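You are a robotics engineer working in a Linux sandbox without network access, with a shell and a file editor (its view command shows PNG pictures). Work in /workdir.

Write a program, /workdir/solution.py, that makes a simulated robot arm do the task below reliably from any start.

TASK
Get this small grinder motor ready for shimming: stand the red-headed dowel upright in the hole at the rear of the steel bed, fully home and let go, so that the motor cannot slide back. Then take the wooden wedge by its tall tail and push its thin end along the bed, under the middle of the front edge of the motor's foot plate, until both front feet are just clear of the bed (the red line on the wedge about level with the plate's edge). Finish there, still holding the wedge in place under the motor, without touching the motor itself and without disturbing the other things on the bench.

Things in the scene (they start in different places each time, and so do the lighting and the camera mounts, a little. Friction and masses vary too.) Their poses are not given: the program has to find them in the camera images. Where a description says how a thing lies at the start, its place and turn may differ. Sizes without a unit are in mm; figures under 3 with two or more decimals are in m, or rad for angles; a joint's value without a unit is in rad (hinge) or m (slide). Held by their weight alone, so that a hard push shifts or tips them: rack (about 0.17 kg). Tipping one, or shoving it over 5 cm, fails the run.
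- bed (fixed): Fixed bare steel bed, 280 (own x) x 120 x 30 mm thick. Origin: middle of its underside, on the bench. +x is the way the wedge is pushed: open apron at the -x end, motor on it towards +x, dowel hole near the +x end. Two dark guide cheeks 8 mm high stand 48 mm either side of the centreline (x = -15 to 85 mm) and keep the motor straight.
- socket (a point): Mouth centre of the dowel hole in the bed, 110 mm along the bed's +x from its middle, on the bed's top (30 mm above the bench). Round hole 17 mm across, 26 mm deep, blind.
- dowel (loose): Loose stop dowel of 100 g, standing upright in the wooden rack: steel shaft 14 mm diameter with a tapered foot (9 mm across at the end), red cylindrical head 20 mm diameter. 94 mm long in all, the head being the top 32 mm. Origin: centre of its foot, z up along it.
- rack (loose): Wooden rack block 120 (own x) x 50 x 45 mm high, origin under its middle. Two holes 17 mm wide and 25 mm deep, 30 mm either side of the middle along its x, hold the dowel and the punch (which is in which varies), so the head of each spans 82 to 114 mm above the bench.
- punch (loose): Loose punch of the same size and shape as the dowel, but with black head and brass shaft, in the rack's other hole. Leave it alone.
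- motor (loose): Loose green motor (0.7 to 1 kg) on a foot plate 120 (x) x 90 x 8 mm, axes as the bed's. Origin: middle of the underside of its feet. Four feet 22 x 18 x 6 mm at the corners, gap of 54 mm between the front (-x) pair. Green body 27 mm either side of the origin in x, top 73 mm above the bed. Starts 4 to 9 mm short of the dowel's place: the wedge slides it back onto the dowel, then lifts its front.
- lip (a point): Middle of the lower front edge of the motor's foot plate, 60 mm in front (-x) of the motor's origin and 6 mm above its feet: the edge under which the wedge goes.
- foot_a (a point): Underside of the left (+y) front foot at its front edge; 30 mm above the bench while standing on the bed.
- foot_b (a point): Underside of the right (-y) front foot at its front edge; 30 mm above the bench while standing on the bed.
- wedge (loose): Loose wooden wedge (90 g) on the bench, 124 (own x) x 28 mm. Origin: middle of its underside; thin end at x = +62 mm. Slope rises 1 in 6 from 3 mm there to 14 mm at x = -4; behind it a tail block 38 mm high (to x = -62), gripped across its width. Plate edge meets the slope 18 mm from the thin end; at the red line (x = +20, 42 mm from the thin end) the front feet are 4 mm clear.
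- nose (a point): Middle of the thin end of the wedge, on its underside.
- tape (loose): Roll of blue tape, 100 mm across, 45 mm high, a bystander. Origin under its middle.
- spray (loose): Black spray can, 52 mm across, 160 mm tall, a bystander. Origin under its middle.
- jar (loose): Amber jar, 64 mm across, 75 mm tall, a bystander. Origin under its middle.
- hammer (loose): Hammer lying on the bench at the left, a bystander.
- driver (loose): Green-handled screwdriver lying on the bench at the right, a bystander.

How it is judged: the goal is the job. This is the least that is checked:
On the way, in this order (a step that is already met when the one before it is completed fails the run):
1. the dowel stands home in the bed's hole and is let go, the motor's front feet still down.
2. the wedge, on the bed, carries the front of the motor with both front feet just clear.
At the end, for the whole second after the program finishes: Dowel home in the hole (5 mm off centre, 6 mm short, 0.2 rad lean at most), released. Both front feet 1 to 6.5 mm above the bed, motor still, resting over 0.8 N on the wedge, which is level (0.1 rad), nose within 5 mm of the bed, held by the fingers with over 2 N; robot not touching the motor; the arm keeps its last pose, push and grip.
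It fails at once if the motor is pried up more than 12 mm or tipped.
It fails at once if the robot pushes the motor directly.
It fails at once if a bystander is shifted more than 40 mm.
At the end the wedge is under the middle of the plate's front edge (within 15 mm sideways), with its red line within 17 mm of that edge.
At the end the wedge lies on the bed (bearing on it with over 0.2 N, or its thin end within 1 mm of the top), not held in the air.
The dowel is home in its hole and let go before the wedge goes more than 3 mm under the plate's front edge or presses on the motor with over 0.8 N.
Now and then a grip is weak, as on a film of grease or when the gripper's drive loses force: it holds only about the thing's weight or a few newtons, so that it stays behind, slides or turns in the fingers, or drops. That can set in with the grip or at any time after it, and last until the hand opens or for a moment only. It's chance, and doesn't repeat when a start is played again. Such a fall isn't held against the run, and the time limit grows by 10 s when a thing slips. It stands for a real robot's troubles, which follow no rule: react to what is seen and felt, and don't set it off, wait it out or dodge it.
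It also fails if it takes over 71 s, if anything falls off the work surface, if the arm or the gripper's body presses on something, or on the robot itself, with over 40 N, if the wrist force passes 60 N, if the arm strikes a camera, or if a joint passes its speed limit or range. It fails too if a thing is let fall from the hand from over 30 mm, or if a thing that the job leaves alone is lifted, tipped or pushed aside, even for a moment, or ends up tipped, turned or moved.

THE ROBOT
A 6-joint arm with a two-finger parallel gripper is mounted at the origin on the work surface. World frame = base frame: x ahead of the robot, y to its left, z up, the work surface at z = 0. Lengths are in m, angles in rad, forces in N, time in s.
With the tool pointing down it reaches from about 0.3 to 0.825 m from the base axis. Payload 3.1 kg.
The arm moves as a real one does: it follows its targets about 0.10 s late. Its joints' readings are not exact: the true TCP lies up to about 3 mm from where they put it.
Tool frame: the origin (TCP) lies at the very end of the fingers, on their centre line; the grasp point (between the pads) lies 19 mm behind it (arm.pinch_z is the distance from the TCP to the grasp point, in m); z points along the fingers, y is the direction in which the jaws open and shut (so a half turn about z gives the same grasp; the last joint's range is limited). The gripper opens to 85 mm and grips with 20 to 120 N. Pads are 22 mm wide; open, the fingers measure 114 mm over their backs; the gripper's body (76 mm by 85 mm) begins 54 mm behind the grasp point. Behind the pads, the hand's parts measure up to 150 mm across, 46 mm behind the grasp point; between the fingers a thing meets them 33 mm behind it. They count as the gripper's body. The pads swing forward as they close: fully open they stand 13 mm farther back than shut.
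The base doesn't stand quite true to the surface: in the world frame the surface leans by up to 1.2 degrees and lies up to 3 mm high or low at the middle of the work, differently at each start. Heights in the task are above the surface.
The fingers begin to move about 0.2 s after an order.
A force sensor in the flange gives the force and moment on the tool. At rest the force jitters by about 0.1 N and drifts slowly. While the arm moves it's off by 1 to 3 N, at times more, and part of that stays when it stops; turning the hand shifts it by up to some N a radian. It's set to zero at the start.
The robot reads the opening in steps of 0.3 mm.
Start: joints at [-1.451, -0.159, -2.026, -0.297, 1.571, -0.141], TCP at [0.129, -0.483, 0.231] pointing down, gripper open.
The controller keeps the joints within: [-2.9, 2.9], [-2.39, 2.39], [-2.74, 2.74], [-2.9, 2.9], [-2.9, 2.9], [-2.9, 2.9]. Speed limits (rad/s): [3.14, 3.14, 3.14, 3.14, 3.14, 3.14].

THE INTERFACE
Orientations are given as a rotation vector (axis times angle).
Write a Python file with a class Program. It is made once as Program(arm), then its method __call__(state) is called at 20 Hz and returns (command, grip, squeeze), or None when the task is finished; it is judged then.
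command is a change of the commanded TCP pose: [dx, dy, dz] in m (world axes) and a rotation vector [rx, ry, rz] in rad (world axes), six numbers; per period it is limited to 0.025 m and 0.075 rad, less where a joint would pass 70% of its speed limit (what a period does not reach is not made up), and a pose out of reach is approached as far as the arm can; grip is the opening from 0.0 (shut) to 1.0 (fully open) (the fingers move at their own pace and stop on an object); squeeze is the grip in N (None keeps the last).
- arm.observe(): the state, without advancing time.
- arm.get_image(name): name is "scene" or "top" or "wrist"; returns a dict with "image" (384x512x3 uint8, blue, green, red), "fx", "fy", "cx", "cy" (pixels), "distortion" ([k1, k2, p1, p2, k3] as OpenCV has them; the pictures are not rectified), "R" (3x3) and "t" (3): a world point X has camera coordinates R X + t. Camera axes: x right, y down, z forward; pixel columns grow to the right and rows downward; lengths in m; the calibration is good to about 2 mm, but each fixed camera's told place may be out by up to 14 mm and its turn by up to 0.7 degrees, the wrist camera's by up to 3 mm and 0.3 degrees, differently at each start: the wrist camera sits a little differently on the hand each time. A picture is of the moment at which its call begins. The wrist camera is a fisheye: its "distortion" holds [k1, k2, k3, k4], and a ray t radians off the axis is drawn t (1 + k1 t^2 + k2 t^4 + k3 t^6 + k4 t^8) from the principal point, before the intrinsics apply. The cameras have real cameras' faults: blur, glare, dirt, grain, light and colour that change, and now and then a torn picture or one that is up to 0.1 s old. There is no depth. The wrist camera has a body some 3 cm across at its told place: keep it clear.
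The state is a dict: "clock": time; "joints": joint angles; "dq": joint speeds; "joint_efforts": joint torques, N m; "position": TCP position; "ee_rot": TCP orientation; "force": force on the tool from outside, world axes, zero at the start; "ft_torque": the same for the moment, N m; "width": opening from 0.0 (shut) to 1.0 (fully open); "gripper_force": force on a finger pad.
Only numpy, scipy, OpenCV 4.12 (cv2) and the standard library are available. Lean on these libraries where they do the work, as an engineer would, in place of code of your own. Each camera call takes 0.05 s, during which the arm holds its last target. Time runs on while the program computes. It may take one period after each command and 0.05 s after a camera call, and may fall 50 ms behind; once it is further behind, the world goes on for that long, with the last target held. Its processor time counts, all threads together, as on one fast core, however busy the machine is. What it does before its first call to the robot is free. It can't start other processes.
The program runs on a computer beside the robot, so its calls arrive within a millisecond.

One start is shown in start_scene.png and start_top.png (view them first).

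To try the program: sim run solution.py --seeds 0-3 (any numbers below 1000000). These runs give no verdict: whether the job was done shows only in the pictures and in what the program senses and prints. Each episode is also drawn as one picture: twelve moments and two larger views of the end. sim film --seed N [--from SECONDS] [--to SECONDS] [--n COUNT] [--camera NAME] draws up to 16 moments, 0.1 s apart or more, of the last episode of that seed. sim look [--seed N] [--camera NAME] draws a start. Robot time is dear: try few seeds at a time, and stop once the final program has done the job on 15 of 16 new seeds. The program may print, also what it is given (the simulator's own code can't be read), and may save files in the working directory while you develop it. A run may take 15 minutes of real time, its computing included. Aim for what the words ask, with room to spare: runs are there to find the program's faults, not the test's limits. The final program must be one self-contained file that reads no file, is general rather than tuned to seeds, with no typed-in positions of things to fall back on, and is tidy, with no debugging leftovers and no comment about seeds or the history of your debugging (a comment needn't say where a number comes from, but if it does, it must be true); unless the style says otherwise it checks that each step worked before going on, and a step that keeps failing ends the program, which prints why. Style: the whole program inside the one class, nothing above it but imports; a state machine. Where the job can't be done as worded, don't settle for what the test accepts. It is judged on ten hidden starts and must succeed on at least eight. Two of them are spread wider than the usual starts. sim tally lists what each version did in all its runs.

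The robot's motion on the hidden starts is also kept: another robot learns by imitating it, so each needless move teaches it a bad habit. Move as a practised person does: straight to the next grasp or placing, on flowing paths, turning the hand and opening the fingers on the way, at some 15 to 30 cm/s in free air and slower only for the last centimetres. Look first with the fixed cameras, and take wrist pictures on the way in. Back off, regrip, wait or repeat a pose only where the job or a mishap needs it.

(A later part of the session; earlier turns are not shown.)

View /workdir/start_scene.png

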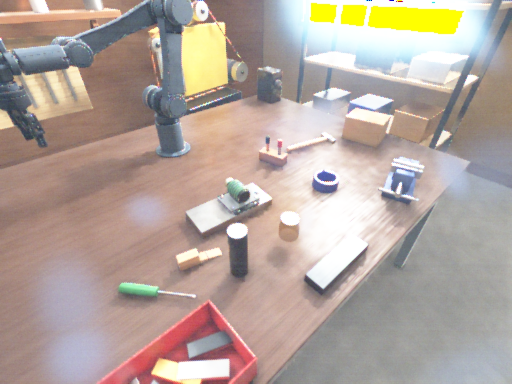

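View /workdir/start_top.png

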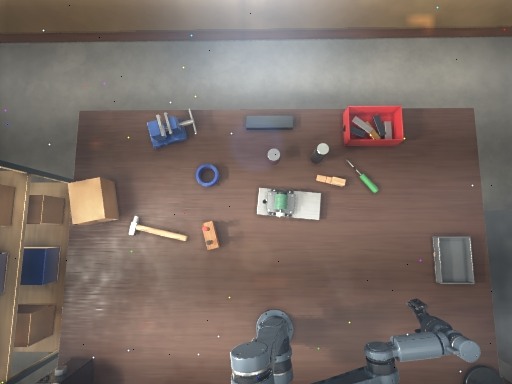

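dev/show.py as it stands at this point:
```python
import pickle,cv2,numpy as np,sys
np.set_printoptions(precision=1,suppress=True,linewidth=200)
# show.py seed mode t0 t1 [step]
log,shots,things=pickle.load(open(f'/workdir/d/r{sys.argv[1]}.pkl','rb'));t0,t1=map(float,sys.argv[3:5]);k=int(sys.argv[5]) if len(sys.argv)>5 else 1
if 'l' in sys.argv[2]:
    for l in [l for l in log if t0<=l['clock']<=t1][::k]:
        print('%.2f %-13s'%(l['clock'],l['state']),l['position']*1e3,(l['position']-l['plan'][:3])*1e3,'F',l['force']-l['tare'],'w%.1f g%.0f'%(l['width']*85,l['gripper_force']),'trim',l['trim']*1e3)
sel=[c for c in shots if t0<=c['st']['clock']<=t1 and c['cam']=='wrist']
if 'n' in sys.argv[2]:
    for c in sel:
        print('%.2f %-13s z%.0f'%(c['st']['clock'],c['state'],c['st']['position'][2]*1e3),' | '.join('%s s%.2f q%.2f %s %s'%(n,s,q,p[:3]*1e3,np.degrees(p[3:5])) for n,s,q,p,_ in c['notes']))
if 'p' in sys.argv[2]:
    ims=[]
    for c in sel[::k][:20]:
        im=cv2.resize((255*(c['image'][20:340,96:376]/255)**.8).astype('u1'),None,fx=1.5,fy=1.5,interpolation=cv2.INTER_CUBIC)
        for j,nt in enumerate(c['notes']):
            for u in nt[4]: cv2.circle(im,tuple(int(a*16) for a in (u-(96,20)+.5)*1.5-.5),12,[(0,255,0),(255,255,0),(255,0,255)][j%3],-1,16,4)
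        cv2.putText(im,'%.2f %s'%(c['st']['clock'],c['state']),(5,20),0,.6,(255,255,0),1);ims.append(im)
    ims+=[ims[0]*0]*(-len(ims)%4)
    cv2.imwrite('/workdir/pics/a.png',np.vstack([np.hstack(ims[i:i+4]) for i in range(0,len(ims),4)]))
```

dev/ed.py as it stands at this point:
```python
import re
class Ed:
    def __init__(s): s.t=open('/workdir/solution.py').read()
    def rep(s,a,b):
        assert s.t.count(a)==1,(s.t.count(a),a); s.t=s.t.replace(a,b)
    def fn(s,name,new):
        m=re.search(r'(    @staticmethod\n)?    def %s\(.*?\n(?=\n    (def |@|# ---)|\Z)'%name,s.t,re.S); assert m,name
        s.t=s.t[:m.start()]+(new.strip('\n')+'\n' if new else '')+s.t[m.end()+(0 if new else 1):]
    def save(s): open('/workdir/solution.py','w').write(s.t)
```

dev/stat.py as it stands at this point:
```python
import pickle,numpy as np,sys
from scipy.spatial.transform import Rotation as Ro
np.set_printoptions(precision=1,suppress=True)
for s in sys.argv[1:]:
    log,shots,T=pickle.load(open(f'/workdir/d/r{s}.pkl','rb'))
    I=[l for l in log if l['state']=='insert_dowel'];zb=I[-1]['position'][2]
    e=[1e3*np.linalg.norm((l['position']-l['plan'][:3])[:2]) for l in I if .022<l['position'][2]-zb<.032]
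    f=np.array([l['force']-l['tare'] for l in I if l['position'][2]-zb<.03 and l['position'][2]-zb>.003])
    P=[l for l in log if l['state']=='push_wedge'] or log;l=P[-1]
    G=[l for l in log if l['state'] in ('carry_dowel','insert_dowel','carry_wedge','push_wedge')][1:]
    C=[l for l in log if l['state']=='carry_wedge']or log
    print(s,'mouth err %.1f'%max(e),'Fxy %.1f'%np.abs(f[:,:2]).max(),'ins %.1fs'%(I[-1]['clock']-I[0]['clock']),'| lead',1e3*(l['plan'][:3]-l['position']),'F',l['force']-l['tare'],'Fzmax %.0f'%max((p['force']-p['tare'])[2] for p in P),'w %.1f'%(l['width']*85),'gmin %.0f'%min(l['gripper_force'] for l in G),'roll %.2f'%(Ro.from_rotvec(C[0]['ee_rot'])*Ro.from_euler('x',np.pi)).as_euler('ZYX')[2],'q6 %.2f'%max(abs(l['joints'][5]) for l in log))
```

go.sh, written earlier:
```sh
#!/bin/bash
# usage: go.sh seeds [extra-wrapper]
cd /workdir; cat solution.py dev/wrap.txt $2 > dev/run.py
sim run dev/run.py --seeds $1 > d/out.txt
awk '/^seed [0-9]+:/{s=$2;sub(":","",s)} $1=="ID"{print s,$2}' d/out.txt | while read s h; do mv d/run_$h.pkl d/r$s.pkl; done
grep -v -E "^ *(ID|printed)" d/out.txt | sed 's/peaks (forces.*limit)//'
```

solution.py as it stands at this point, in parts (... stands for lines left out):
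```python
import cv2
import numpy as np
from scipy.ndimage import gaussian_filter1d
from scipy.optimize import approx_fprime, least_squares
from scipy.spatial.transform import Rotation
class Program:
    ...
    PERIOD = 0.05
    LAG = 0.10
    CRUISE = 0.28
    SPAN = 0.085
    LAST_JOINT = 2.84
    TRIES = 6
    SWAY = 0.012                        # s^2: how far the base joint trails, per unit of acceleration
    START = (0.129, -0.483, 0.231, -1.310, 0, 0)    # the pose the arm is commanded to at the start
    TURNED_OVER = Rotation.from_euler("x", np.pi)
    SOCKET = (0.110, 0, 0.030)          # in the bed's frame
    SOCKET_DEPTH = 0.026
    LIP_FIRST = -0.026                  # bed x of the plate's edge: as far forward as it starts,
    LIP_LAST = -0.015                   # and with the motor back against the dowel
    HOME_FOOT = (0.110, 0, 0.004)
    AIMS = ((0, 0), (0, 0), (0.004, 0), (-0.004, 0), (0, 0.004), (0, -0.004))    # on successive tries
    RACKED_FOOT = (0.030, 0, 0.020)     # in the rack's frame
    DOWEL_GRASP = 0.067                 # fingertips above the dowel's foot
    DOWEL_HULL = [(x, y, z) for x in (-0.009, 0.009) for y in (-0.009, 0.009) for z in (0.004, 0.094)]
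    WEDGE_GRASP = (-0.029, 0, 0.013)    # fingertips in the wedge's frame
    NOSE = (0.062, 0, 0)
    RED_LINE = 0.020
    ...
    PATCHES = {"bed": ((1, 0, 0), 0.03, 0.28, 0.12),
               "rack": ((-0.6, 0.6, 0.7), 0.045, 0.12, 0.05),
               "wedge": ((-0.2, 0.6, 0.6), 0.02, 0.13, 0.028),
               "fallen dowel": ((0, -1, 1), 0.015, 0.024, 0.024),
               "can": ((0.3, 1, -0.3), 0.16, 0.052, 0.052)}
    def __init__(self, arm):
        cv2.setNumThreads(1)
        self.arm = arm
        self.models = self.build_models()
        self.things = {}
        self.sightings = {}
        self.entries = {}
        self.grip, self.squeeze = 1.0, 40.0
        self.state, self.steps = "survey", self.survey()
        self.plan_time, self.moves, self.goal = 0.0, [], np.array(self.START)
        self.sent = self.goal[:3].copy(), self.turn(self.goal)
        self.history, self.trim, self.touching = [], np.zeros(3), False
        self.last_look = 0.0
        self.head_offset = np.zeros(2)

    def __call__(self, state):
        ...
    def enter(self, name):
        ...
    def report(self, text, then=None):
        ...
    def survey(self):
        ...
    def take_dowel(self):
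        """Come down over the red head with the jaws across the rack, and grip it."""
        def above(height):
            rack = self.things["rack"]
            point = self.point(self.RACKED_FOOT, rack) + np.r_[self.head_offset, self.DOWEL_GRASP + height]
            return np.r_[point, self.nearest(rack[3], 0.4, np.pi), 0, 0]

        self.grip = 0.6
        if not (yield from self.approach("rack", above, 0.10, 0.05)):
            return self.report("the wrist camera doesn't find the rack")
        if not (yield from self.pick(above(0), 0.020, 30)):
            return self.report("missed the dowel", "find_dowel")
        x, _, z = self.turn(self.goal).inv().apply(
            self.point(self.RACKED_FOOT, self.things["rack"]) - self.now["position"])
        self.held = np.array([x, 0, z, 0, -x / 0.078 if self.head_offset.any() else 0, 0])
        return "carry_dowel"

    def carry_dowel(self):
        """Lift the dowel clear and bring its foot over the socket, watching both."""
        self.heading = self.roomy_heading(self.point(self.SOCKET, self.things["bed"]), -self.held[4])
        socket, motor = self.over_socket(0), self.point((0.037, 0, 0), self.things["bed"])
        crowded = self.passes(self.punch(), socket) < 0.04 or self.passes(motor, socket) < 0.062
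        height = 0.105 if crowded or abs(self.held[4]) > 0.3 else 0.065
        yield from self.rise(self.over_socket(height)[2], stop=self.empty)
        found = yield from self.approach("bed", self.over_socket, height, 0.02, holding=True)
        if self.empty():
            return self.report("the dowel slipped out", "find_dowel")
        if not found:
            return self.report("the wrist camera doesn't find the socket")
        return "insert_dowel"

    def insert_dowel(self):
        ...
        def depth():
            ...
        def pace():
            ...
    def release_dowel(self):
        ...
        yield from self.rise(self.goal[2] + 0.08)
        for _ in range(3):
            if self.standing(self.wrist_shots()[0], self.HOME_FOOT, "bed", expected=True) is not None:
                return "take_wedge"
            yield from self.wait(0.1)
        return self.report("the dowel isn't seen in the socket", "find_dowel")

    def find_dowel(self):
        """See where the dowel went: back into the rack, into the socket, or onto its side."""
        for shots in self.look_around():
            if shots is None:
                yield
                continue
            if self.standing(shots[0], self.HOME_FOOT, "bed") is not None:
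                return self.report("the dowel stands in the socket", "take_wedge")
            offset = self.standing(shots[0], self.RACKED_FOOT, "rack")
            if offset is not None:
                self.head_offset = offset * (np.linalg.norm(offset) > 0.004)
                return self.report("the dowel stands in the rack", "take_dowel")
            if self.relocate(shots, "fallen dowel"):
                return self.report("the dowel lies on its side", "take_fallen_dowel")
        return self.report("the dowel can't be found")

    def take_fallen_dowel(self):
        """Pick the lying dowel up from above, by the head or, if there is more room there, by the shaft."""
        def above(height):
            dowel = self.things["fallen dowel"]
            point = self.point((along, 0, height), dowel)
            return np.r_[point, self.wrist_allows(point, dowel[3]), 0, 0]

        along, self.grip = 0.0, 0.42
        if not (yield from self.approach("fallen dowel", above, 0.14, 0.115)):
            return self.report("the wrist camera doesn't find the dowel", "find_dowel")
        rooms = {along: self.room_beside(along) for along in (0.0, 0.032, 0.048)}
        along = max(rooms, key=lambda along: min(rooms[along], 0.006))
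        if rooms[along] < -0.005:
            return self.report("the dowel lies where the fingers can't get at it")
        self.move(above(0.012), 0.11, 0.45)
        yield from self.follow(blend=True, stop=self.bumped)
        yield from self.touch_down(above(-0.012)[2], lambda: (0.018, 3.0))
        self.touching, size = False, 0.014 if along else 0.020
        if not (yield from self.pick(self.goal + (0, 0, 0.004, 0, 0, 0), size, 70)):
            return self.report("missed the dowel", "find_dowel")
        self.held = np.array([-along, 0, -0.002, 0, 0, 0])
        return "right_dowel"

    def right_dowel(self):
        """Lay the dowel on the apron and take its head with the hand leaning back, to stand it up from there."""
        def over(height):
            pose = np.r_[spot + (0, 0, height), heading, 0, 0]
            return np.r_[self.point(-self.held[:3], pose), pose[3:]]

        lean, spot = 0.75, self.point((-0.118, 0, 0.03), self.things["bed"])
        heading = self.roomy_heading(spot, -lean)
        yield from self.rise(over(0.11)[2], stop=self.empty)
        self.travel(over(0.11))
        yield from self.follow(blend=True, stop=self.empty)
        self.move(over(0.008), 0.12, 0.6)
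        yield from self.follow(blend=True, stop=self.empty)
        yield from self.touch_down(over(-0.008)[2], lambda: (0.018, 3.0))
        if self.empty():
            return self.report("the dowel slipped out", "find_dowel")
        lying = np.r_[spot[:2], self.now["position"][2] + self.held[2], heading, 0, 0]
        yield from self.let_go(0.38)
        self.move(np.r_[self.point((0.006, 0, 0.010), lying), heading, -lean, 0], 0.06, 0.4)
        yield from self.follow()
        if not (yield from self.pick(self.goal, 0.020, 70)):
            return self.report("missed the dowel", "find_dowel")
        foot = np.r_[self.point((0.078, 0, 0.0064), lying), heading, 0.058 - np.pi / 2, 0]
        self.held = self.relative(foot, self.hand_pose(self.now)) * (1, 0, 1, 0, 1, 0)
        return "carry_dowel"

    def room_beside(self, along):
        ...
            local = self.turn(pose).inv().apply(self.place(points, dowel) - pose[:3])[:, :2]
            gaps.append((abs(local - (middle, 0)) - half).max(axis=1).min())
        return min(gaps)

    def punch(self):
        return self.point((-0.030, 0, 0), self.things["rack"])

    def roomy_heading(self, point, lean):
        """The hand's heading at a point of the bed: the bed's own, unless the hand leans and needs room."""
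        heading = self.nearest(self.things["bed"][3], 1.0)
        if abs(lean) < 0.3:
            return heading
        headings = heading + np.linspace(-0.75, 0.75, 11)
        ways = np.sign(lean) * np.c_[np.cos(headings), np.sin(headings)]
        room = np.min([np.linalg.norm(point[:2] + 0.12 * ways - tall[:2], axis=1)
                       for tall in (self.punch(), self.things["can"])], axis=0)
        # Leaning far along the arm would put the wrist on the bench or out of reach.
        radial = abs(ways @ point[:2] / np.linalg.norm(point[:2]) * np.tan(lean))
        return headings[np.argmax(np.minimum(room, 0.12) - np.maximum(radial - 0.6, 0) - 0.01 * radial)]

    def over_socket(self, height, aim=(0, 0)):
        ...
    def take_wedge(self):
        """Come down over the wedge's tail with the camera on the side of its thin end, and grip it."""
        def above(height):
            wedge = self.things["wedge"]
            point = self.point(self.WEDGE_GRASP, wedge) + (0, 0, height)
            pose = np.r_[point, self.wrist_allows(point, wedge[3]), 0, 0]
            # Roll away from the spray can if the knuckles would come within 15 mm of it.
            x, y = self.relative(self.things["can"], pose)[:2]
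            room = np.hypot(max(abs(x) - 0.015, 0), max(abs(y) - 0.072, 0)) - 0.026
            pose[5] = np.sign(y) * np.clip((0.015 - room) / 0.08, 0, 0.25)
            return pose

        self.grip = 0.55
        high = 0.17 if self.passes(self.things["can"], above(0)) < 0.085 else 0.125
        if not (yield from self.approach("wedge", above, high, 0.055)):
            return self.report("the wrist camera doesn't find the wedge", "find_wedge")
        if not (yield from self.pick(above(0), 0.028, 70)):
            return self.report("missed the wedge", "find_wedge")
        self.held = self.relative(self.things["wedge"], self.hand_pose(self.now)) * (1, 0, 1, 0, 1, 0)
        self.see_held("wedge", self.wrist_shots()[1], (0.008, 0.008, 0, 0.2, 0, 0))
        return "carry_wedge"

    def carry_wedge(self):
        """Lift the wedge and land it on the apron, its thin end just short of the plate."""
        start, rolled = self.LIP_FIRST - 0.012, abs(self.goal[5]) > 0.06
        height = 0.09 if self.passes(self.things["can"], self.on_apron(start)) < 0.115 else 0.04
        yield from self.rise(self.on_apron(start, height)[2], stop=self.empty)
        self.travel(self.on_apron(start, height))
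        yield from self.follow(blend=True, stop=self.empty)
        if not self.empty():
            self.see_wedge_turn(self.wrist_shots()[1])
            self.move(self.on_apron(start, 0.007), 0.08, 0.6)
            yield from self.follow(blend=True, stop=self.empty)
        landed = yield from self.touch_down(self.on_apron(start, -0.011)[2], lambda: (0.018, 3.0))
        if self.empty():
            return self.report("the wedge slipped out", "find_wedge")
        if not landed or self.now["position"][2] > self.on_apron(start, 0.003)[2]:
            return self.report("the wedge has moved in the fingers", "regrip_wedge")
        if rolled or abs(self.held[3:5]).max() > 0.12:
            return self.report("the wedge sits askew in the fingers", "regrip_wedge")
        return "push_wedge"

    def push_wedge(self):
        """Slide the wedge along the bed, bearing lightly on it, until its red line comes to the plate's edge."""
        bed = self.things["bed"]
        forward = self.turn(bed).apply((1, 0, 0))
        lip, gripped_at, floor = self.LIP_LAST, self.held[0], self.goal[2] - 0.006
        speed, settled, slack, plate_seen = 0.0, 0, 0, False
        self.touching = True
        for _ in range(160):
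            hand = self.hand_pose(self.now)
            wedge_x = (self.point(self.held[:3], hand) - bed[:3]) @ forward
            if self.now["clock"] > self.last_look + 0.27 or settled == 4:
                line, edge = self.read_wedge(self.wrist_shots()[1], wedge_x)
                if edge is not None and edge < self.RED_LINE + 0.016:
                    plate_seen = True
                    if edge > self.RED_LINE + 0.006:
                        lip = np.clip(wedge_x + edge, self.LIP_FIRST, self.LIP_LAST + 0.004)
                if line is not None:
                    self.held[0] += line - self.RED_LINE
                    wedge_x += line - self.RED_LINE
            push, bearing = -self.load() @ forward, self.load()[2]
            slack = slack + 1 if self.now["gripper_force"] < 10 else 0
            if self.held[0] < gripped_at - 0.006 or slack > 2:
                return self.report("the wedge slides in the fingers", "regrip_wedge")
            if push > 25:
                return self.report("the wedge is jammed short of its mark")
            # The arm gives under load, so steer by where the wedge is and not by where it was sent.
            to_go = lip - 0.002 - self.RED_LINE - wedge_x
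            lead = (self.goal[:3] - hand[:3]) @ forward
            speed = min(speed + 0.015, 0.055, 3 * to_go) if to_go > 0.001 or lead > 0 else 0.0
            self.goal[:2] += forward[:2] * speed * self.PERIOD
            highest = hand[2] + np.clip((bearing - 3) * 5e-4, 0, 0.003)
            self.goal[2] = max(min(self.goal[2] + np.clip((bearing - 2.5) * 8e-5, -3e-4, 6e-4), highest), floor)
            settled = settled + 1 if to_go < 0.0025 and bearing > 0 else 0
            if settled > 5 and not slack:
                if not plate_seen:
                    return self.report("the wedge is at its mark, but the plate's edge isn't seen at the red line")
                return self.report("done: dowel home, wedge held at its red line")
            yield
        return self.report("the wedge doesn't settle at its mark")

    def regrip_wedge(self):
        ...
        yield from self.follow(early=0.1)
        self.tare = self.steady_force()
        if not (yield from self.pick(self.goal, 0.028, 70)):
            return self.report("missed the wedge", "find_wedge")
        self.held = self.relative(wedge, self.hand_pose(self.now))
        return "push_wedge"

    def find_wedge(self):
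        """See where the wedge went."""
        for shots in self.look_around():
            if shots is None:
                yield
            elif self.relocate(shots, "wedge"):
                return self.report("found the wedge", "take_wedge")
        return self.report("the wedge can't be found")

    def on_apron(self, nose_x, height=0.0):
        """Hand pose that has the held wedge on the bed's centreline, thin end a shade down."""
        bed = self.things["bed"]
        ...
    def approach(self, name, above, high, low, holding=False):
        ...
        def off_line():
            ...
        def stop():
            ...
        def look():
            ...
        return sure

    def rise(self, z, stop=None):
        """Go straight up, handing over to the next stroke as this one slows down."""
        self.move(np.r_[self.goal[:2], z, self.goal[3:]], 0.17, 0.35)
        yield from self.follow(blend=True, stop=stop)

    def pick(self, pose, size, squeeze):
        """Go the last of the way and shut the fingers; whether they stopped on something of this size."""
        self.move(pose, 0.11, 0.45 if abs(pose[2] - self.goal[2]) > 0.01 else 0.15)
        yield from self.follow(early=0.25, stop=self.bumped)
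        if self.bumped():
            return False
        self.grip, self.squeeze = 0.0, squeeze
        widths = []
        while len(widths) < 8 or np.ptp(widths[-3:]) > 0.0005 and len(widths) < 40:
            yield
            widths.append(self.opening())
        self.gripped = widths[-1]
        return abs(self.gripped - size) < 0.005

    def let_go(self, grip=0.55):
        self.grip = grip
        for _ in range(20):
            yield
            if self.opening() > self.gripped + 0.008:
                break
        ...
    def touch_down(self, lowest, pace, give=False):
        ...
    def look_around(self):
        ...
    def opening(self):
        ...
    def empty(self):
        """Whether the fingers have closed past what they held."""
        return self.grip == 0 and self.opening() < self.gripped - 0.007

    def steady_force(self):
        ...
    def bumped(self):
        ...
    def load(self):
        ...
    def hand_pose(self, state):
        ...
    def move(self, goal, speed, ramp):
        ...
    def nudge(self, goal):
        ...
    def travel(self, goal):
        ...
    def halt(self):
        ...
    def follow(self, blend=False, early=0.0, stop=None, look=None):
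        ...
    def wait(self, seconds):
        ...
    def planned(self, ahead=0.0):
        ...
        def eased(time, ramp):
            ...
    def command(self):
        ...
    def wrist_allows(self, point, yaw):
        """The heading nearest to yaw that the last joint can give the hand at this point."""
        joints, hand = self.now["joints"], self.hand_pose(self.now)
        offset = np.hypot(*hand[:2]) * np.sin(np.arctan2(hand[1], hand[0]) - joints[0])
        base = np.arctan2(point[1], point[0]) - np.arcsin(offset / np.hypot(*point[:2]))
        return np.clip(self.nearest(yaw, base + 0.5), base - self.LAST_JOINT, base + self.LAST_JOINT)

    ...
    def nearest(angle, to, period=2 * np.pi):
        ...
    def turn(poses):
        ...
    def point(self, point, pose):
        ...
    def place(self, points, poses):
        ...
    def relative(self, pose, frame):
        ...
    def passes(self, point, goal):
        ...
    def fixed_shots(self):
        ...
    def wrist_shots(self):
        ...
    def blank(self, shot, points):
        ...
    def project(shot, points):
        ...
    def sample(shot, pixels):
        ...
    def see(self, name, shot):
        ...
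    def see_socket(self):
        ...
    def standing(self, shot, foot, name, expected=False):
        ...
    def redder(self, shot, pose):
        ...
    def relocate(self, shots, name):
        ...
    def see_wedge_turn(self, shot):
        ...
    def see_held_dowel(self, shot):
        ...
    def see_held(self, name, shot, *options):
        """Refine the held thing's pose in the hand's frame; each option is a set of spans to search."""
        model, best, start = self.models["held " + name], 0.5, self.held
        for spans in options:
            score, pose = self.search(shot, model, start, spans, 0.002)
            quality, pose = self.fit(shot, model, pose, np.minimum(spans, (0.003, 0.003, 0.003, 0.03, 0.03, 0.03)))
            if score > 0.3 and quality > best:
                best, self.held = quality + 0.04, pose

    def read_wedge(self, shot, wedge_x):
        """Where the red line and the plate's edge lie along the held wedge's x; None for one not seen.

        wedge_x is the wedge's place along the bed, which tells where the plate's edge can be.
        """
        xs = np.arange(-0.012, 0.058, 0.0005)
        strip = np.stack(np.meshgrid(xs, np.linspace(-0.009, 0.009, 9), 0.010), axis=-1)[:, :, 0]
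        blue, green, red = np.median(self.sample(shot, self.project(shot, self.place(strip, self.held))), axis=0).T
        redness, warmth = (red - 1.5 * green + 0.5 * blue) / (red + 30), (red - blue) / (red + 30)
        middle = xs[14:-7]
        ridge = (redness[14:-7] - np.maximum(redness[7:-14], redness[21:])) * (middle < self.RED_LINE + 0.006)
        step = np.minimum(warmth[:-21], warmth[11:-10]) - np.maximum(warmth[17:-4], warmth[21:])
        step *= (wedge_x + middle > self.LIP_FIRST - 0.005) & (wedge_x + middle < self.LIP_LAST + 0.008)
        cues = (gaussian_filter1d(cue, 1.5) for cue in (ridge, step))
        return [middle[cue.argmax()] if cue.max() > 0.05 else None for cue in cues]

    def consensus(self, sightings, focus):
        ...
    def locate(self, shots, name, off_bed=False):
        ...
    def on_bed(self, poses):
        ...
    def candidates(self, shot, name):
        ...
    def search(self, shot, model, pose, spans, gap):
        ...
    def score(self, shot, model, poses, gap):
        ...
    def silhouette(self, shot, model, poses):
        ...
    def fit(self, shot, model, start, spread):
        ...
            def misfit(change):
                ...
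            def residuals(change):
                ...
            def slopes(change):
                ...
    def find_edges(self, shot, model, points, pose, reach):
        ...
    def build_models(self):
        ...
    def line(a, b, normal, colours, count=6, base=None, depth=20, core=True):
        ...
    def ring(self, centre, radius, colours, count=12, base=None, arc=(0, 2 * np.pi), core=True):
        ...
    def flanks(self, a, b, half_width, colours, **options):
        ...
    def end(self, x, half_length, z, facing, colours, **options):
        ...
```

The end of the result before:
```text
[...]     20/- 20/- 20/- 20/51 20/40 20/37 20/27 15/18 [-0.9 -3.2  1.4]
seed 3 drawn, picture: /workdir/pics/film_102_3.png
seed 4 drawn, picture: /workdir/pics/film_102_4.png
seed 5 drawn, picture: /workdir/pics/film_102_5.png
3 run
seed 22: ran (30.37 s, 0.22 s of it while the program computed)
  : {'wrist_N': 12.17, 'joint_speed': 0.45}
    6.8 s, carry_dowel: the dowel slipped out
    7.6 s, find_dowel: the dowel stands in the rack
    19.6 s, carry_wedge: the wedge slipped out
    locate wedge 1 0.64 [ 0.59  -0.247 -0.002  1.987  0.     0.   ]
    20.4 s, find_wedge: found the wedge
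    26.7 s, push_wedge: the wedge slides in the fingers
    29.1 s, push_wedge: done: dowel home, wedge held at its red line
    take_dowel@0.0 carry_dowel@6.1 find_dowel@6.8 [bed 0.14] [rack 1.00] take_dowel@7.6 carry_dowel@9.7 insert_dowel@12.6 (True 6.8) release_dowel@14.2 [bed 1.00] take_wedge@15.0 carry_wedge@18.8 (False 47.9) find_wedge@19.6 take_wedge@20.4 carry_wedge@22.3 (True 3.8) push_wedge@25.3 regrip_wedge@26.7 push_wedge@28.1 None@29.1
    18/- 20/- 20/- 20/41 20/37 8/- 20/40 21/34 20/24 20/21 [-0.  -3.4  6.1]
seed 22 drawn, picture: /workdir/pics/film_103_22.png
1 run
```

```bash
cd /workdir; python3 dev/show.py 5 l 42 43 2;python3 dev/show.py 5 l 50.2 52 2; python3 dev/show.py 5 l 30 33 3; python3 dev/show.py 5 n 32 38; python3 dev/show.py 5 p 50.2 52; cp pics/a.png pics/b.png;  python3 dev/show.py 5 p 34 38;python3 -c "
import cv2,numpy as np
cv2.imwrite('pics/a.png',np.vstack([cv2.imread('pics/a.png'),cv2.imread('pics/b.png')]))"; sim film --seed 5 --from 26 --to 39 --n 12 --camera scene
```

View /workdir/pics/a.png

```text
42.01 take_wedge    [ 491.6 -302.2   10.3] [0.5 0.7 2.2] F [ 0.3 -4.8  0.4] w46.9 g0 trim [-1.  -0.1 -0.2]
42.11 take_wedge    [ 491.1 -302.8    9.3] [-0.   0.1  1.2] F [ 0.3 -4.7  0.2] w40.8 g0 trim [-0.8 -0.1 -0.3]
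42.21 take_wedge    [ 490.9 -303.4    9.1] [-0.2 -0.5  1. ] F [ 1.6 -5.9  2.8] w26.8 g61 trim [-0.6 -0.1 -0.4]
42.31 carry_wedge   [ 491.  -303.4    9. ] [-0.1 -0.5  0.8] F [ 0.3 -5.1  2. ] w26.5 g71 trim [-0.4  0.  -0.4]
42.46 carry_wedge   [ 490.9 -303.3    8.6] [-0.3 -0.4 -3. ] F [ 0.4 -5.   0.6] w27.6 g14 trim [-0.3  0.1 -0.4]
42.56 carry_wedge   [ 490.4 -302.8    8.2] [ -0.7   0.1 -13.7] F [ 0.7 -5.1  0.6] w27.9 g2 trim [-0.2  0.1 -0.3]
42.66 carry_wedge   [ 488.9 -301.5   13.1] [ -2.2   1.4 -24.7] F [ 0.4 -4.6 -1.2] w27.9 g2 trim [ 0.1 -0.1 -0.2]
42.76 carry_wedge   [ 487.9 -300.8   26.1] [ -3.2   2.1 -28.7] F [ 0.6 -4.5 -0.5] w27.9 g1 trim [ 0.4 -0.3 -0.2]
42.86 find_wedge    [ 487.9 -300.9   42.3] [ -3.3   2.  -29.4] F [-0.8 -0.1 -0.2] w19.0 g0 trim [ 0.7 -0.5 -0.1]
42.96 find_wedge    [ 488.5 -301.3   59.4] [ -2.6   1.3 -24.6] F [-0.7  0.3  0.7] w2.9 g0 trim [ 0.9 -0.5 -0.1]
50.21 push_wedge    [651.9 -60.7  39.8] [ -2.6 -16.9  -3. ] F [-1.3 -5.  11.3] w26.8 g72 trim [-0.  0. -0.]
50.31 push_wedge    [652.6 -55.4  39.9] [ -2.6 -16.9  -3. ] F [-0.7 -3.3  9.9] w26.8 g72 trim [-0.  0. -0.]
50.46 push_wedge    [653.2 -49.5  40.1] [ -2.8 -16.5  -3. ] F [-1.1 -6.   9.6] w26.8 g72 trim [-0.  0. -0.]
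50.56 push_wedge    [653.8 -44.6  40.3] [ -2.8 -16.6  -2.2] F [-0.4 -3.6  7.4] w26.8 g72 trim [-0.  0. -0.]
50.71 push_wedge    [654.6 -37.5  40.5] [ -2.4 -12.7  -1.5] F [-0.6 -3.2  5.9] w26.8 g71 trim [-0.  0. -0.]
50.81 push_wedge    [654.9 -35.2  40.7] [ -2.4 -12.3  -1.1] F [-0.6 -3.5  5.2] w26.8 g71 trim [-0.  0. -0.]
50.91 push_wedge    [655.3 -32.4  40.9] [ -2.2 -10.8  -0.3] F [-0.5 -3.5  3.6] w26.8 g71 trim [-0.  0. -0.]
51.06 push_wedge    [656.  -26.8  40.9] [-1.5 -5.2  0. ] F [-0.8 -3.1  1.7] w26.8 g71 trim [-0.  0. -0.]
51.16 push_wedge    [656.6 -24.2  40.8] [-0.8 -1.7  0. ] F [-0.2 -2.9  2.3] w26.8 g71 trim [-0.  0. -0.]
51.31 push_wedge    [656.8 -23.5  40.7] [-0.6 -1.3  0. ] F [-0.9 -3.2  1.4] w26.8 g71 trim [-0.  0. -0.]
30.01 right_dowel   [648.8 -91.8  67.9] [-0.1 -0.1 17.4] F [ 0.9 -0.   0.4] w17.5 g69 trim [-0.2 -0.1 -0.1]
30.16 right_dowel   [648.6 -91.8  49.5] [-0.3 -0.1 11.8] F [ 0.7 -0.2 -0.3] w17.5 g69 trim [-0.1 -0.1 -0.1]
30.31 right_dowel   [648.6 -91.7  37.2] [-0.3 -0.1  5.9] F [ 0.7  0.3 -0. ] w17.5 g69 trim [-0.  -0.  -0.1]
30.46 right_dowel   [648.8 -91.8  31.4] [-0.  -0.1  3.1] F [0.7 0.4 0.1] w17.5 g69 trim [ 0.  -0.  -0.1]
30.61 right_dowel   [649.3 -91.9  29.1] [ 0.5 -0.2  3.3] F [ 0.4 -0.   2.5] w17.5 g69 trim [-0.   0.  -0.1]
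30.76 right_dowel   [649.7 -92.   28.2] [ 0.9 -0.3 -0.3] F [0.  0.2 3.9] w17.5 g69 trim [-0.  0. -0.]
30.91 right_dowel   [649.3 -91.9  27.7] [ 0.4 -0.2 -0.9] F [0.7 0.3 1.2] w23.3 g0 trim [-0.  0. -0.]
31.06 right_dowel   [648.4 -91.7  26.8] [-0.5 -0.2 -1.9] F [0.5 0.3 0.7] w32.2 g0 trim [0.  0.  0.2]
31.21 right_dowel   [647.7 -90.8  26.6] [-1.7 -0.  -3.4] F [ 1.2 -0.4  2.2] w32.2 g1 trim [ 0.2 -0.1  0.5]
31.36 right_dowel   [647.9 -90.8  27.5] [-2.3 -1.2 -4.4] F [-0.5 -0.4  1.6] w32.2 g1 trim [ 0.4 -0.1  0.7]
31.51 right_dowel   [649.5 -90.8  32.5] [-1.5 -2.5 -1.4] F [-0.7 -1.7 -0.1] w32.2 g0 trim [0.4 0.1 0.7]
31.66 right_dowel   [651.  -89.9  35.9] [-0.7 -2.8  0.2] F [-0.7 -2.2 -2.2] w32.2 g0 trim [0.3 0.3 0.1]
31.81 right_dowel   [650.8 -91.2  36.3] [-1.2 -4.6 -0.2] F [-1.1 -2.  -2.3] w32.2 g0 trim [ 0.3  0.7 -0.1]
31.96 right_dowel   [650.5 -94.5  36.9] [-1.5 -7.9  0.3] F [-0.6 -2.4 -2.7] w32.2 g0 trim [ 0.4  1.1 -0.1]
32.11 right_dowel   [652.  -88.8  37.7] [ 0.  -2.3  1.1] F [-1.4 -2.9 -2.8] w32.2 g0 trim [ 0.4  1.3 -0.2]
32.26 right_dowel   [652.5 -85.4  37.2] [0.5 1.2 0.7] F [-0.9 -3.  -2.4] w32.2 g0 trim [ 0.2  0.7 -0.3]
32.41 right_dowel   [652.5 -84.8  37. ] [0.5 1.8 0.4] F [-1.1 -2.5 -2.4] w32.2 g0 trim [ 0.   0.3 -0.3]
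32.56 right_dowel   [652.3 -84.7  36.9] [0.3 1.9 0.4] F [-0.7 -2.4 -1.8] w17.0 g68 trim [-0.  -0.1 -0.2]
32.71 carry_dowel   [652.3 -84.8  36.9] [ 0.3  1.8 -0.8] F [-0.9 -2.5 -1.7] w17.0 g68 trim [-0.1 -0.3 -0.2]
32.86 carry_dowel   [651.8 -85.5  36.8] [ -0.2   1.  -13.6] F [-0.2 -2.9 -1.1] w17.0 g69 trim [-0.  -0.4 -0.2]
34.86 carry_dowel   z204 held dowel s0.51 q0.77 [ 48.9  -1.1 -50.8] [  0.  -43.7] | held dowel s0.54 q0.73 [ 48.8  -1.  -51.3] [  0.  -43.7] | bed top s0.47 q0.52 [665.7  35.4  -1.1] [82.5  0. ]
35.11 carry_dowel   z204 held dowel s0.48 q0.74 [ 48.4   0.  -50.8] [  0.  -43.7] | held dowel s0.47 q0.74 [ 48.9  -0.6 -49.6] [  0.  -43.7] | bed top s0.45 q0.52 [665.6  35.6  -2.6] [82.4  0. ]
35.36 carry_dowel   z203 held dowel s0.39 q0.53 [ 48.4  -2.4 -50.8] [  0.  -43.7] | held dowel s0.40 q0.40 [ 48.4  -3.3 -50.2] [  0.  -43.7] | bed top s0.47 q0.58 [665.9  36.7  -4.6] [82.1  0. ]
35.61 carry_dowel   z190 held dowel s0.33 q0.54 [ 49.   -5.4 -50.8] [  0.  -43.7] | held dowel s0.35 q0.52 [ 48.4  -5.3 -52.7] [  0.  -43.7] | bed top s0.44 q0.47 [665.7  33.8  -5.3] [82.1  0. ]
35.86 carry_dowel   z176 held dowel s0.41 q0.59 [ 49.9  -0.2 -50.8] [  0.  -43.7] | held dowel s0.38 q0.41 [ 49.   -4.5 -53.4] [  0.  -43.7] | bed top s0.45 q0.61 [665.6  34.4  -3. ] [82.5  0. ]
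picture: /workdir/pics/part_2_5.png
```

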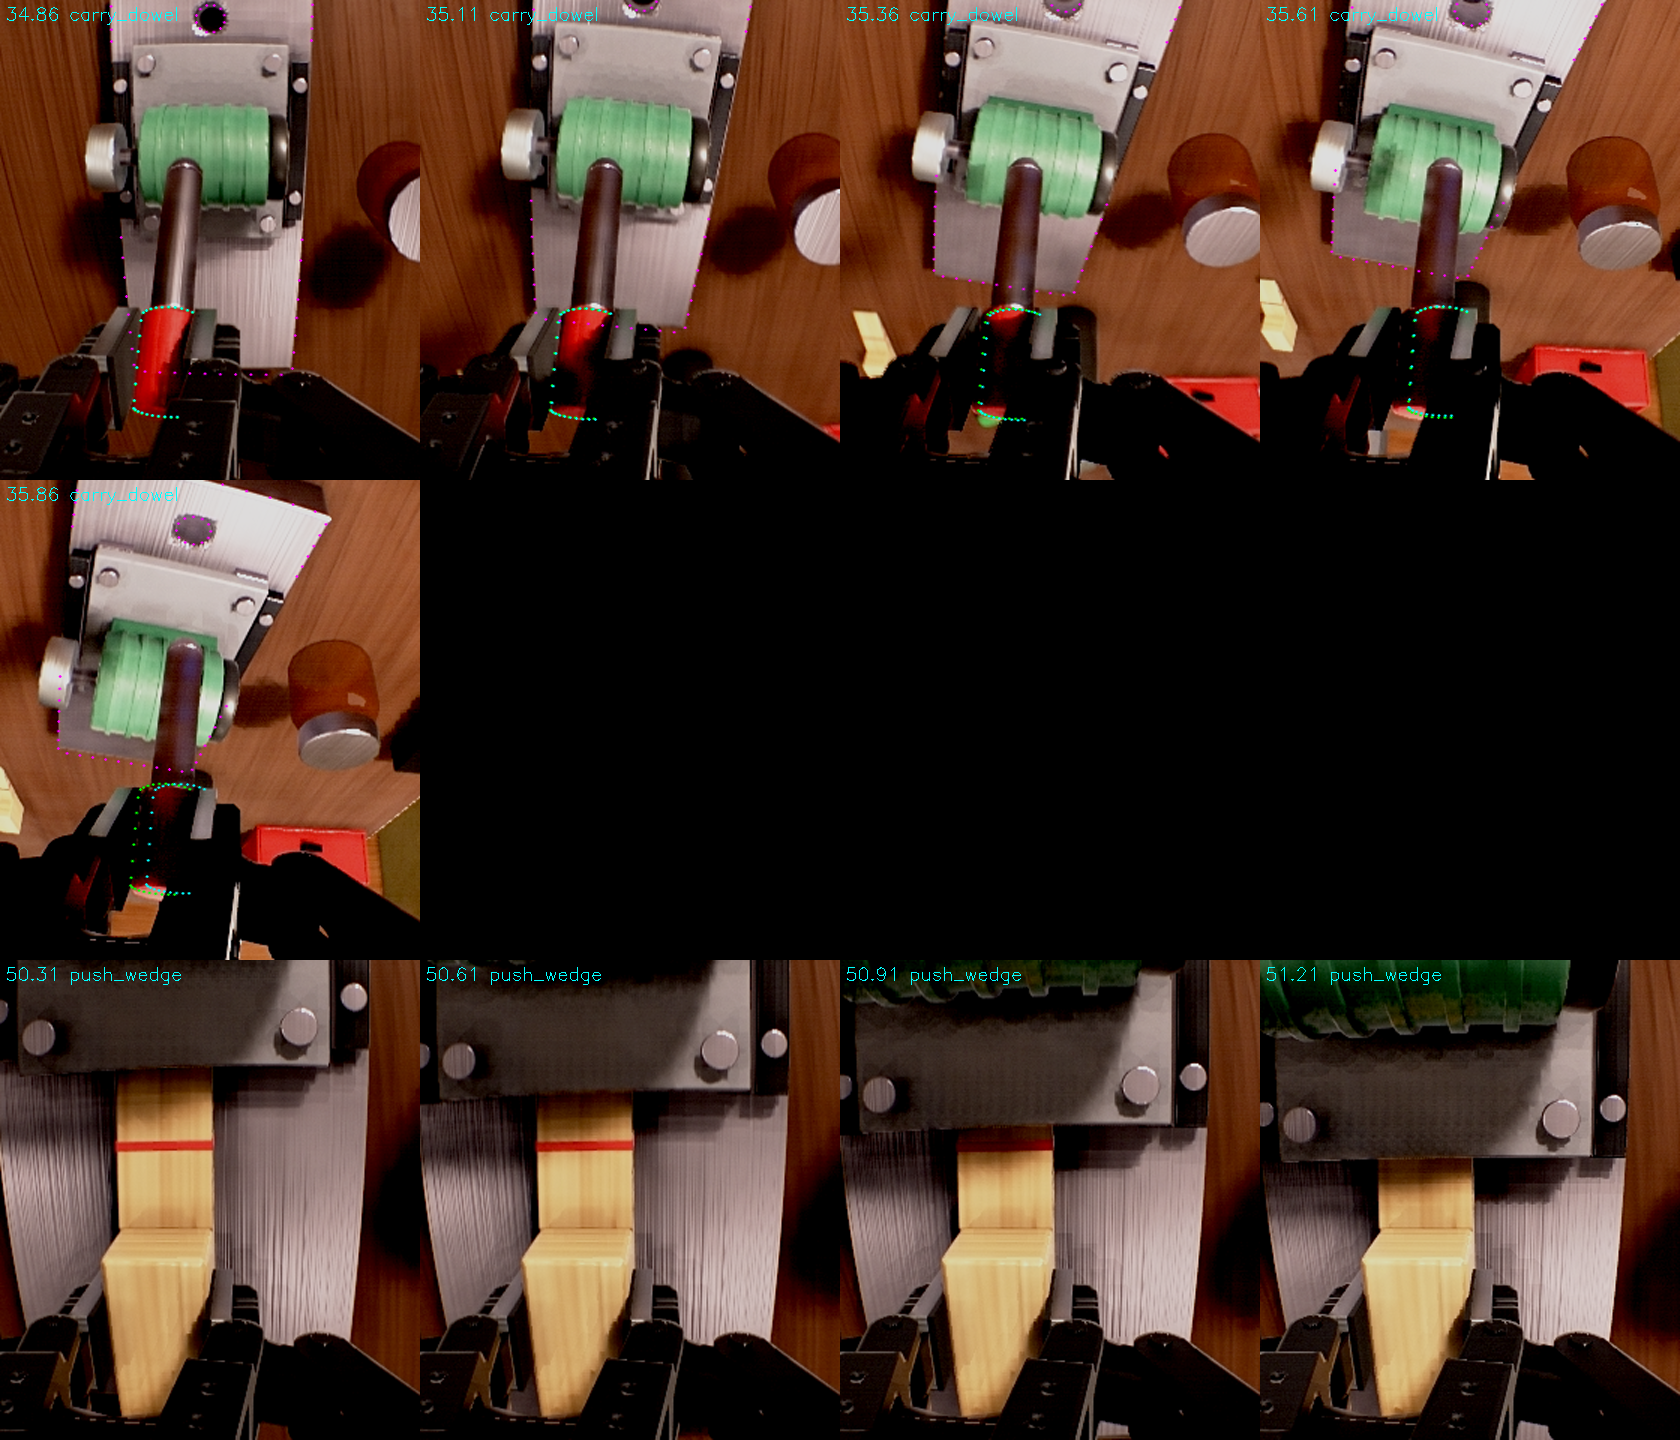

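```bash
cd /workdir; cat > dev/e7.py <<'E'
from ed import Ed
e=Ed()
e.fn('find_dowel','''
    def find_dowel(self):
        """See where the dowel went: into the socket, back into the rack, or onto its side."""
        def judge(shots):
            if self.standing(shots[0], self.HOME_FOOT, "bed") is not None:
                return self.report("the dowel stands in the socket", "take_wedge")
            offset = self.standing(shots[0], self.RACKED_FOOT, "rack")
            if offset is not None:
                self.head_offset = offset * (np.linalg.norm(offset) > 0.004)
                return self.report("the dowel stands in the rack", "take_dowel")
            if self.relocate(shots, "fallen dowel"):
                return self.report("the dowel lies on its side", "take_fallen_dowel")
            return None

        return (yield from self.look_around(judge)) or self.report("the dowel can't be found")
''')
e.fn('find_wedge','''
    def find_wedge(self):
        """See where the wedge went."""
        if (yield from self.look_around(lambda shots: self.relocate(shots, "wedge"))):
            return "take_wedge"
        return self.report("the wedge can't be found")
''')
e.fn('look_around','''
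    def look_around(self, judge):
        """After a mishap, stop and show judge pictures from ever wider views until it gives an answer."""
        self.halt()
        self.grip, self.touching = 0.6, False
        spot = self.now["position"]
        self.move(np.r_[spot[:2], max(spot[2] + 0.03, 0.11), self.goal[3:]], 0.2, 0.35)
        yield from self.follow()
        answer = judge([self.wrist_shots()[0]])
        for share in (1.0, 0.34 / np.hypot(*spot[:2])):
            if answer:
                break
            if self.goal[2] < 0.18:
                yield from self.rise(0.2)
            self.travel(np.r_[share * spot[:2], 0.25, self.goal[3], 0, 0])
            yield from self.follow()
            wrist = self.wrist_shots()[0]
            answer = judge([wrist]) or judge([wrist, *self.fixed_shots()])
        return answer
''')
e.fn('pick','''
    def pick(self, pose, size, squeeze):
        """Go the last of the way and shut the fingers; whether they stopped on something of this size."""
        descending = pose[2] < self.goal[2] - 0.01
        self.move(pose, 0.11, 0.45 if descending else 0.15)
        yield from self.follow(early=0.25, stop=self.bumped if descending else None)
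        if descending and self.bumped():
            return False
        self.grip, self.squeeze, self.size, self.held_quality = 0.0, squeeze, size, 0.0
        widths = []
        while len(widths) < 8 or np.ptp(widths[-3:]) > 0.0005 and len(widths) < 40:
            yield
            widths.append(self.opening())
        return 0.7 * size < widths[-1] < 1.35 * size
''')
e.fn('let_go','''
    def let_go(self, grip=0.52):
        self.grip = grip
        for _ in range(20):
            yield
            if self.opening() > self.size + 0.006:
                break
        self.touching = False
''')
e.rep('self.opening() < self.gripped - 0.007','self.opening() < 0.62 * self.size')
e.rep('''        model, best, start = self.models["held " + name], 0.5, self.held
''','''        model, start = self.models["held " + name], self.held
        needed = max(0.5, 0.8 * self.held_quality)
''')
e.rep('''quality > best:
                best, self.held = quality + 0.04, pose''','''quality > needed:
                self.held, self.held_quality, needed = pose, max(quality, self.held_quality), quality + 0.04''')
e.rep('''        self.head_offset = np.zeros(2)
''','''        self.head_offset = np.zeros(2)
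        self.size, self.held, self.held_quality = 0.0, np.zeros(6), 0.0
''')
e.rep('self.held = np.array([-along, 0, -0.002, 0, 0, 0])','self.held = np.array([-along, 0, -0.001, 0, 0, 0])')
e.rep('''        return [middle[cue.argmax()] if cue.max() > 0.05 else None for cue in cues]''','''        line, edge = (middle[cue.argmax()] if cue.max() > 0.05 else None for cue in cues)
        # The plate's shadow on the wood can look like a line too.
        return None if None not in (line, edge) and edge - line < 0.005 else line, edge''')
e.rep('np.clip((bearing - 3) * 5e-4, 0, 0.003)','np.clip((bearing - 3) * 7e-4, 0, 0.005)')
e.rep('to_go = lip - 0.002','to_go = lip - 0.0025')
e.rep('self.nearest(yaw, base + 0.5)','self.nearest(yaw, base + 0.08)')
e.rep('''        self.grip = 0.55
        high''','''        skew = abs(self.nearest(above(0)[3] - self.things["wedge"][3], 0))
        self.grip = 0.52 + 0.4 * skew
        high''')
e.rep('''* (1, 0, 1, 0, 1, 0)
        self.see_held("wedge", self.wrist_shots()[1], (0.008, 0.008, 0, 0.2, 0, 0))''','''* (1, 0, 1, 0, 1, 0)
        self.see_held("wedge", self.wrist_shots()[1], (0.008, 0.008 + 0.02 * skew, 0, 0.1 + skew, 0, 0))''')
e.rep('''        height = 0.09 if self.passes(self.things["can"], self.on_apron(start)) < 0.115 else 0.04
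''','''        apron = self.on_apron(start)
        crowded = self.passes(self.things["can"], apron) < 0.115 or self.passes(self.motor(), apron) < 0.15
        height = 0.09 if crowded else 0.04
''')
e.rep('''        socket, motor = self.over_socket(0), self.point((0.037, 0, 0), self.things["bed"])
''','''        socket = self.over_socket(0)
''')
e.rep('self.passes(motor, socket)','self.passes(self.motor(), socket)')
e.rep('''    def roomy_heading(''','''    def motor(self):
        return self.point((0.037, 0, 0), self.things["bed"])

    def roomy_heading(''')
e.save()
E
cd dev; python3 e7.py; cd ..; dev/go.sh 32-48 | grep -v -E "drawn|take_dowel@|wrist_N"; python3 dev/stat.py $(seq 32 48); grep -E "wrist_N" d/out.txt | sed 's/.*{//' | tr '\n' ' '
```

```text
seed 32: ran (22.98 s, 0.23 s of it while the program computed)
    9.0 s, insert_dowel: the dowel met the rim
    21.7 s, push_wedge: done: dowel home, wedge held at its red line
    18/- 20/- 20/- 20/52 20/46 20/42 20/27 -/15 [-0.8 -2.5  1.3]
seed 33: ran (21.21 s, 0.51 s of it while the program computed)
    19.9 s, push_wedge: done: dowel home, wedge held at its red line
    20/- 20/- 20/- 20/47 20/41 20/27 -/24 -/24 [ 0.6 -4.   2.5]
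seed 34: ran (20.85 s, 0.2 s of it while the program computed)
    19.6 s, push_wedge: done: dowel home, wedge held at its red line
    20/- 20/- 21/- 20/43 20/40 20/27 -/23 [-0.4 -3.3  1.6]
seed 35: ran (21.87 s, 0.12 s of it while the program computed)
    20.6 s, push_wedge: done: dowel home, wedge held at its red line
    20/- 20/- 20/54 20/43 20/40 20/27 -/24 -/23 [ 0.7 -3.   2.3]
seed 36: ran (20.81 s, 0.16 s of it while the program computed)
    19.5 s, push_wedge: done: dowel home, wedge held at its red line
    20/- 20/- 20/- 21/45 20/40 20/27 -/23 [-0.7 -3.6  0.5]
seed 37: ran (22.19 s, 0.44 s of it while the program computed)
    20.9 s, push_wedge: done: dowel home, wedge held at its red line
    20/- 20/- 20/54 20/44 21/41 20/27 -/24 -/23 -/23 [-0.6 -3.5  6.7]
seed 38: ran (21.27 s, 0.23 s of it while the program computed)
    20.0 s, push_wedge: done: dowel home, wedge held at its red line
    20/- 20/- 21/54 20/47 20/41 20/29 -/18 -/18 [ 0.2 -4.5  3.2]
seed 39: ran (19.58 s, 0.23 s of it while the program computed)
    18.3 s, push_wedge: done: dowel home, wedge held at its red line
    20/- 20/- 20/- 20/53 20/44 21/31 -/20 [-0.9 -3.7  3.3]
seed 40: ran (20.44 s, 0.44 s of it while the program computed)
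    19.1 s, push_wedge: done: dowel home, wedge held at its red line
    18/- 20/- 20/- 20/47 20/43 20/29 -/24 -/23 [-0.8 -3.9  5.7]
seed 41: ran (22.61 s, 0.21 s of it while the program computed)
    21.3 s, push_wedge: done: dowel home, wedge held at its red line
    20/- 20/- 20/54 20/41 20/38 20/25 -/22 -/21 -/21 [-0.7 -3.9  6.5]
seed 42: ran (20.6 s, 0.2 s of it while the program computed)
    19.3 s, push_wedge: done: dowel home, wedge held at its red line
    20/- 20/- 20/- 20/44 20/40 21/28 -/23 [-0.  -2.6  1.9]
seed 43: ran (20.34 s, 0.19 s of it while the program computed)
    19.0 s, push_wedge: done: dowel home, wedge held at its red line
    20/- 19/- 20/- 20/49 20/44 20/28 -/22 [-0.2 -3.5  2.8]
seed 44: ran (22.19 s, 0.24 s of it while the program computed)
    20.9 s, push_wedge: done: dowel home, wedge held at its red line
    20/- 20/- 20/- 20/44 20/41 20/29 -/25 -/20 [ 1.  -3.9  2.8]
seed 45: ran (20.84 s, 0.29 s of it while the program computed)
    19.5 s, push_wedge: done: dowel home, wedge held at its red line
    20/- 20/- 20/- 20/54 20/38 20/29 -/23 [ 0.5 -3.5  6. ]
seed 46: ran (20.68 s, 0.38 s of it while the program computed)
    19.4 s, push_wedge: done: dowel home, wedge held at its red line
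    20/- 20/- 21/- 20/44 20/40 21/26 -/23 [-0.4 -1.9  0.5]
seed 47: ran (17.34 s, 0.24 s of it while the program computed)
    8.9 s, insert_dowel: the dowel met the rim
    10.2 s, insert_dowel: the dowel met the rim
    11.5 s, insert_dowel: the dowel met the rim
    12.8 s, insert_dowel: the dowel met the rim
    14.1 s, insert_dowel: the dowel met the rim
    15.3 s, insert_dowel: the dowel met the rim
    16.0 s, insert_dowel: giving up: insert_dowel was tried 6 times
     [ 0.2 -0.4  0.4]
seed 48: ran (21.06 s, 0.21 s of it while the program computed)
    19.8 s, push_wedge: done: dowel home, wedge held at its red line
    20/- 20/- 20/- 20/44 20/40 20/27 -/23 [ 0.6 -2.8  6.9]
17 run
32 mouth err 3.4 Fxy 6.5 ins 3.2s | lead [ 0.3 -0.7 -0.2] F [-0.8 -2.5  1.3] Fzmax 10 w 26.8 gmin 2 roll -0.00 q6 2.78
33 mouth err 0.4 Fxy 0.8 ins 1.8s | lead [ 0.   0.3 -0.4] F [ 0.6 -4.   2.5] Fzmax 11 w 26.8 gmin 32 roll 0.00 q6 2.83
34 mouth err 1.1 Fxy 1.8 ins 1.7s | lead [ 0.2  0.3 -0.2] F [-0.4 -3.3  1.6] Fzmax 8 w 26.8 gmin 33 roll -0.00 q6 2.11
35 mouth err 0.7 Fxy 0.5 ins 1.8s | lead [ 0.   0.2 -0.3] F [ 0.7 -3.   2.3] Fzmax 9 w 26.8 gmin 32 roll -0.00 q6 2.57
36 mouth err 1.7 Fxy 1.0 ins 1.6s | lead [ 0.4  0.3 -1.2] F [-0.7 -3.6  0.5] Fzmax 9 w 26.8 gmin 32 roll -0.00 q6 2.26
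37 mouth err 0.3 Fxy 0.6 ins 1.6s | lead [-0.1 -0.1 -0.5] F [-0.6 -3.5  6.7] Fzmax 9 w 26.8 gmin 33 roll -0.00 q6 2.28
38 mouth err 1.2 Fxy 1.0 ins 1.6s | lead [-0.2  0.5 -0.5] F [ 0.2 -4.5  3.2] Fzmax 9 w 26.8 gmin 6 roll -0.00 q6 2.09
39 mouth err 0.4 Fxy 2.4 ins 1.6s | lead [ 0.6 -0.1  0.2] F [-0.9 -3.7  3.3] Fzmax 8 w 26.8 gmin 32 roll -0.00 q6 2.47
40 mouth err 3.3 Fxy 2.9 ins 1.8s | lead [-0.4  0.6 -0.4] F [-0.8 -3.9  5.7] Fzmax 10 w 26.8 gmin 32 roll -0.00 q6 2.25
41 mouth err 0.6 Fxy 0.5 ins 1.5s | lead [-1.   0.2 -1. ] F [-0.7 -3.9  6.5] Fzmax 8 w 26.8 gmin 32 roll -0.00 q6 2.59
42 mouth err 0.4 Fxy 0.8 ins 1.5s | lead [ 0.1  0.4 -0.4] F [-0.  -2.6  1.9] Fzmax 8 w 26.8 gmin 32 roll -0.00 q6 2.24
43 mouth err 2.0 Fxy 0.8 ins 1.6s | lead [0.4 0.2 0. ] F [-0.2 -3.5  2.8] Fzmax 9 w 27.0 gmin 22 roll -0.00 q6 2.62
44 mouth err 0.3 Fxy 0.8 ins 1.6s | lead [-0.2  0.4 -0.5] F [ 1.  -3.9  2.8] Fzmax 11 w 26.8 gmin 32 roll -0.00 q6 2.08
45 mouth err 1.1 Fxy 1.0 ins 1.6s | lead [ 1.1 12.5  2.1] F [ 0.5 -3.5  6. ] Fzmax 8 w 26.8 gmin 32 roll -0.00 q6 2.60
46 mouth err 1.2 Fxy 1.2 ins 1.4s | lead [ 0.1  0.1 -1. ] F [-0.4 -1.9  0.5] Fzmax 8 w 26.8 gmin 32 roll -0.00 q6 2.41
47 mouth err 7.4 Fxy 4.2 ins 7.7s | lead [-0.3  1.  -0.5] F [ 0.2 -0.4  0.4] Fzmax 16 w 19.0 gmin 22 roll 0.00 q6 1.34
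48 mouth err 0.6 Fxy 0.8 ins 1.5s | lead [0.4 3.3 2.7] F [ 0.6 -2.8  6.9] Fzmax 9 w 26.8 gmin 32 roll -0.00 q6 2.06
'wrist_N': 9.83, 'joint_speed': 0.43} 'wrist_N': 10.42, 'joint_speed': 0.53} 'wrist_N': 9.93, 'joint_speed': 0.51} 'wrist_N': 7.68, 'joint_speed': 0.47} 'wrist_N': 8.37, 'joint_speed': 0.45} 'wrist_N': 7.99, 'joint_speed': 0.39} 'wrist_N': 9.95, 'joint_speed': 0.54} 'wrist_N': 8.98, 'joint_speed': 0.49} 'wrist_N': 11.54, 'joint_speed': 0.5} 'wrist_N': 7.66, 'joint_speed': 0.45} 'wrist_N': 13.61, 'joint_speed': 0.46} 'wrist_N': 8.77, 'joint_speed': 0.52} 'wrist_N': 13.9, 'joint_speed': 0.51} 'wrist_N': 10.25, 'joint_speed': 0.46} 'wrist_N': 8.37, 'joint_speed': 0.5} 'wrist_N': 15.07, 'joint_speed': 0.43} 'wrist_N': 7.88, 'joint_speed': 0.5}
```

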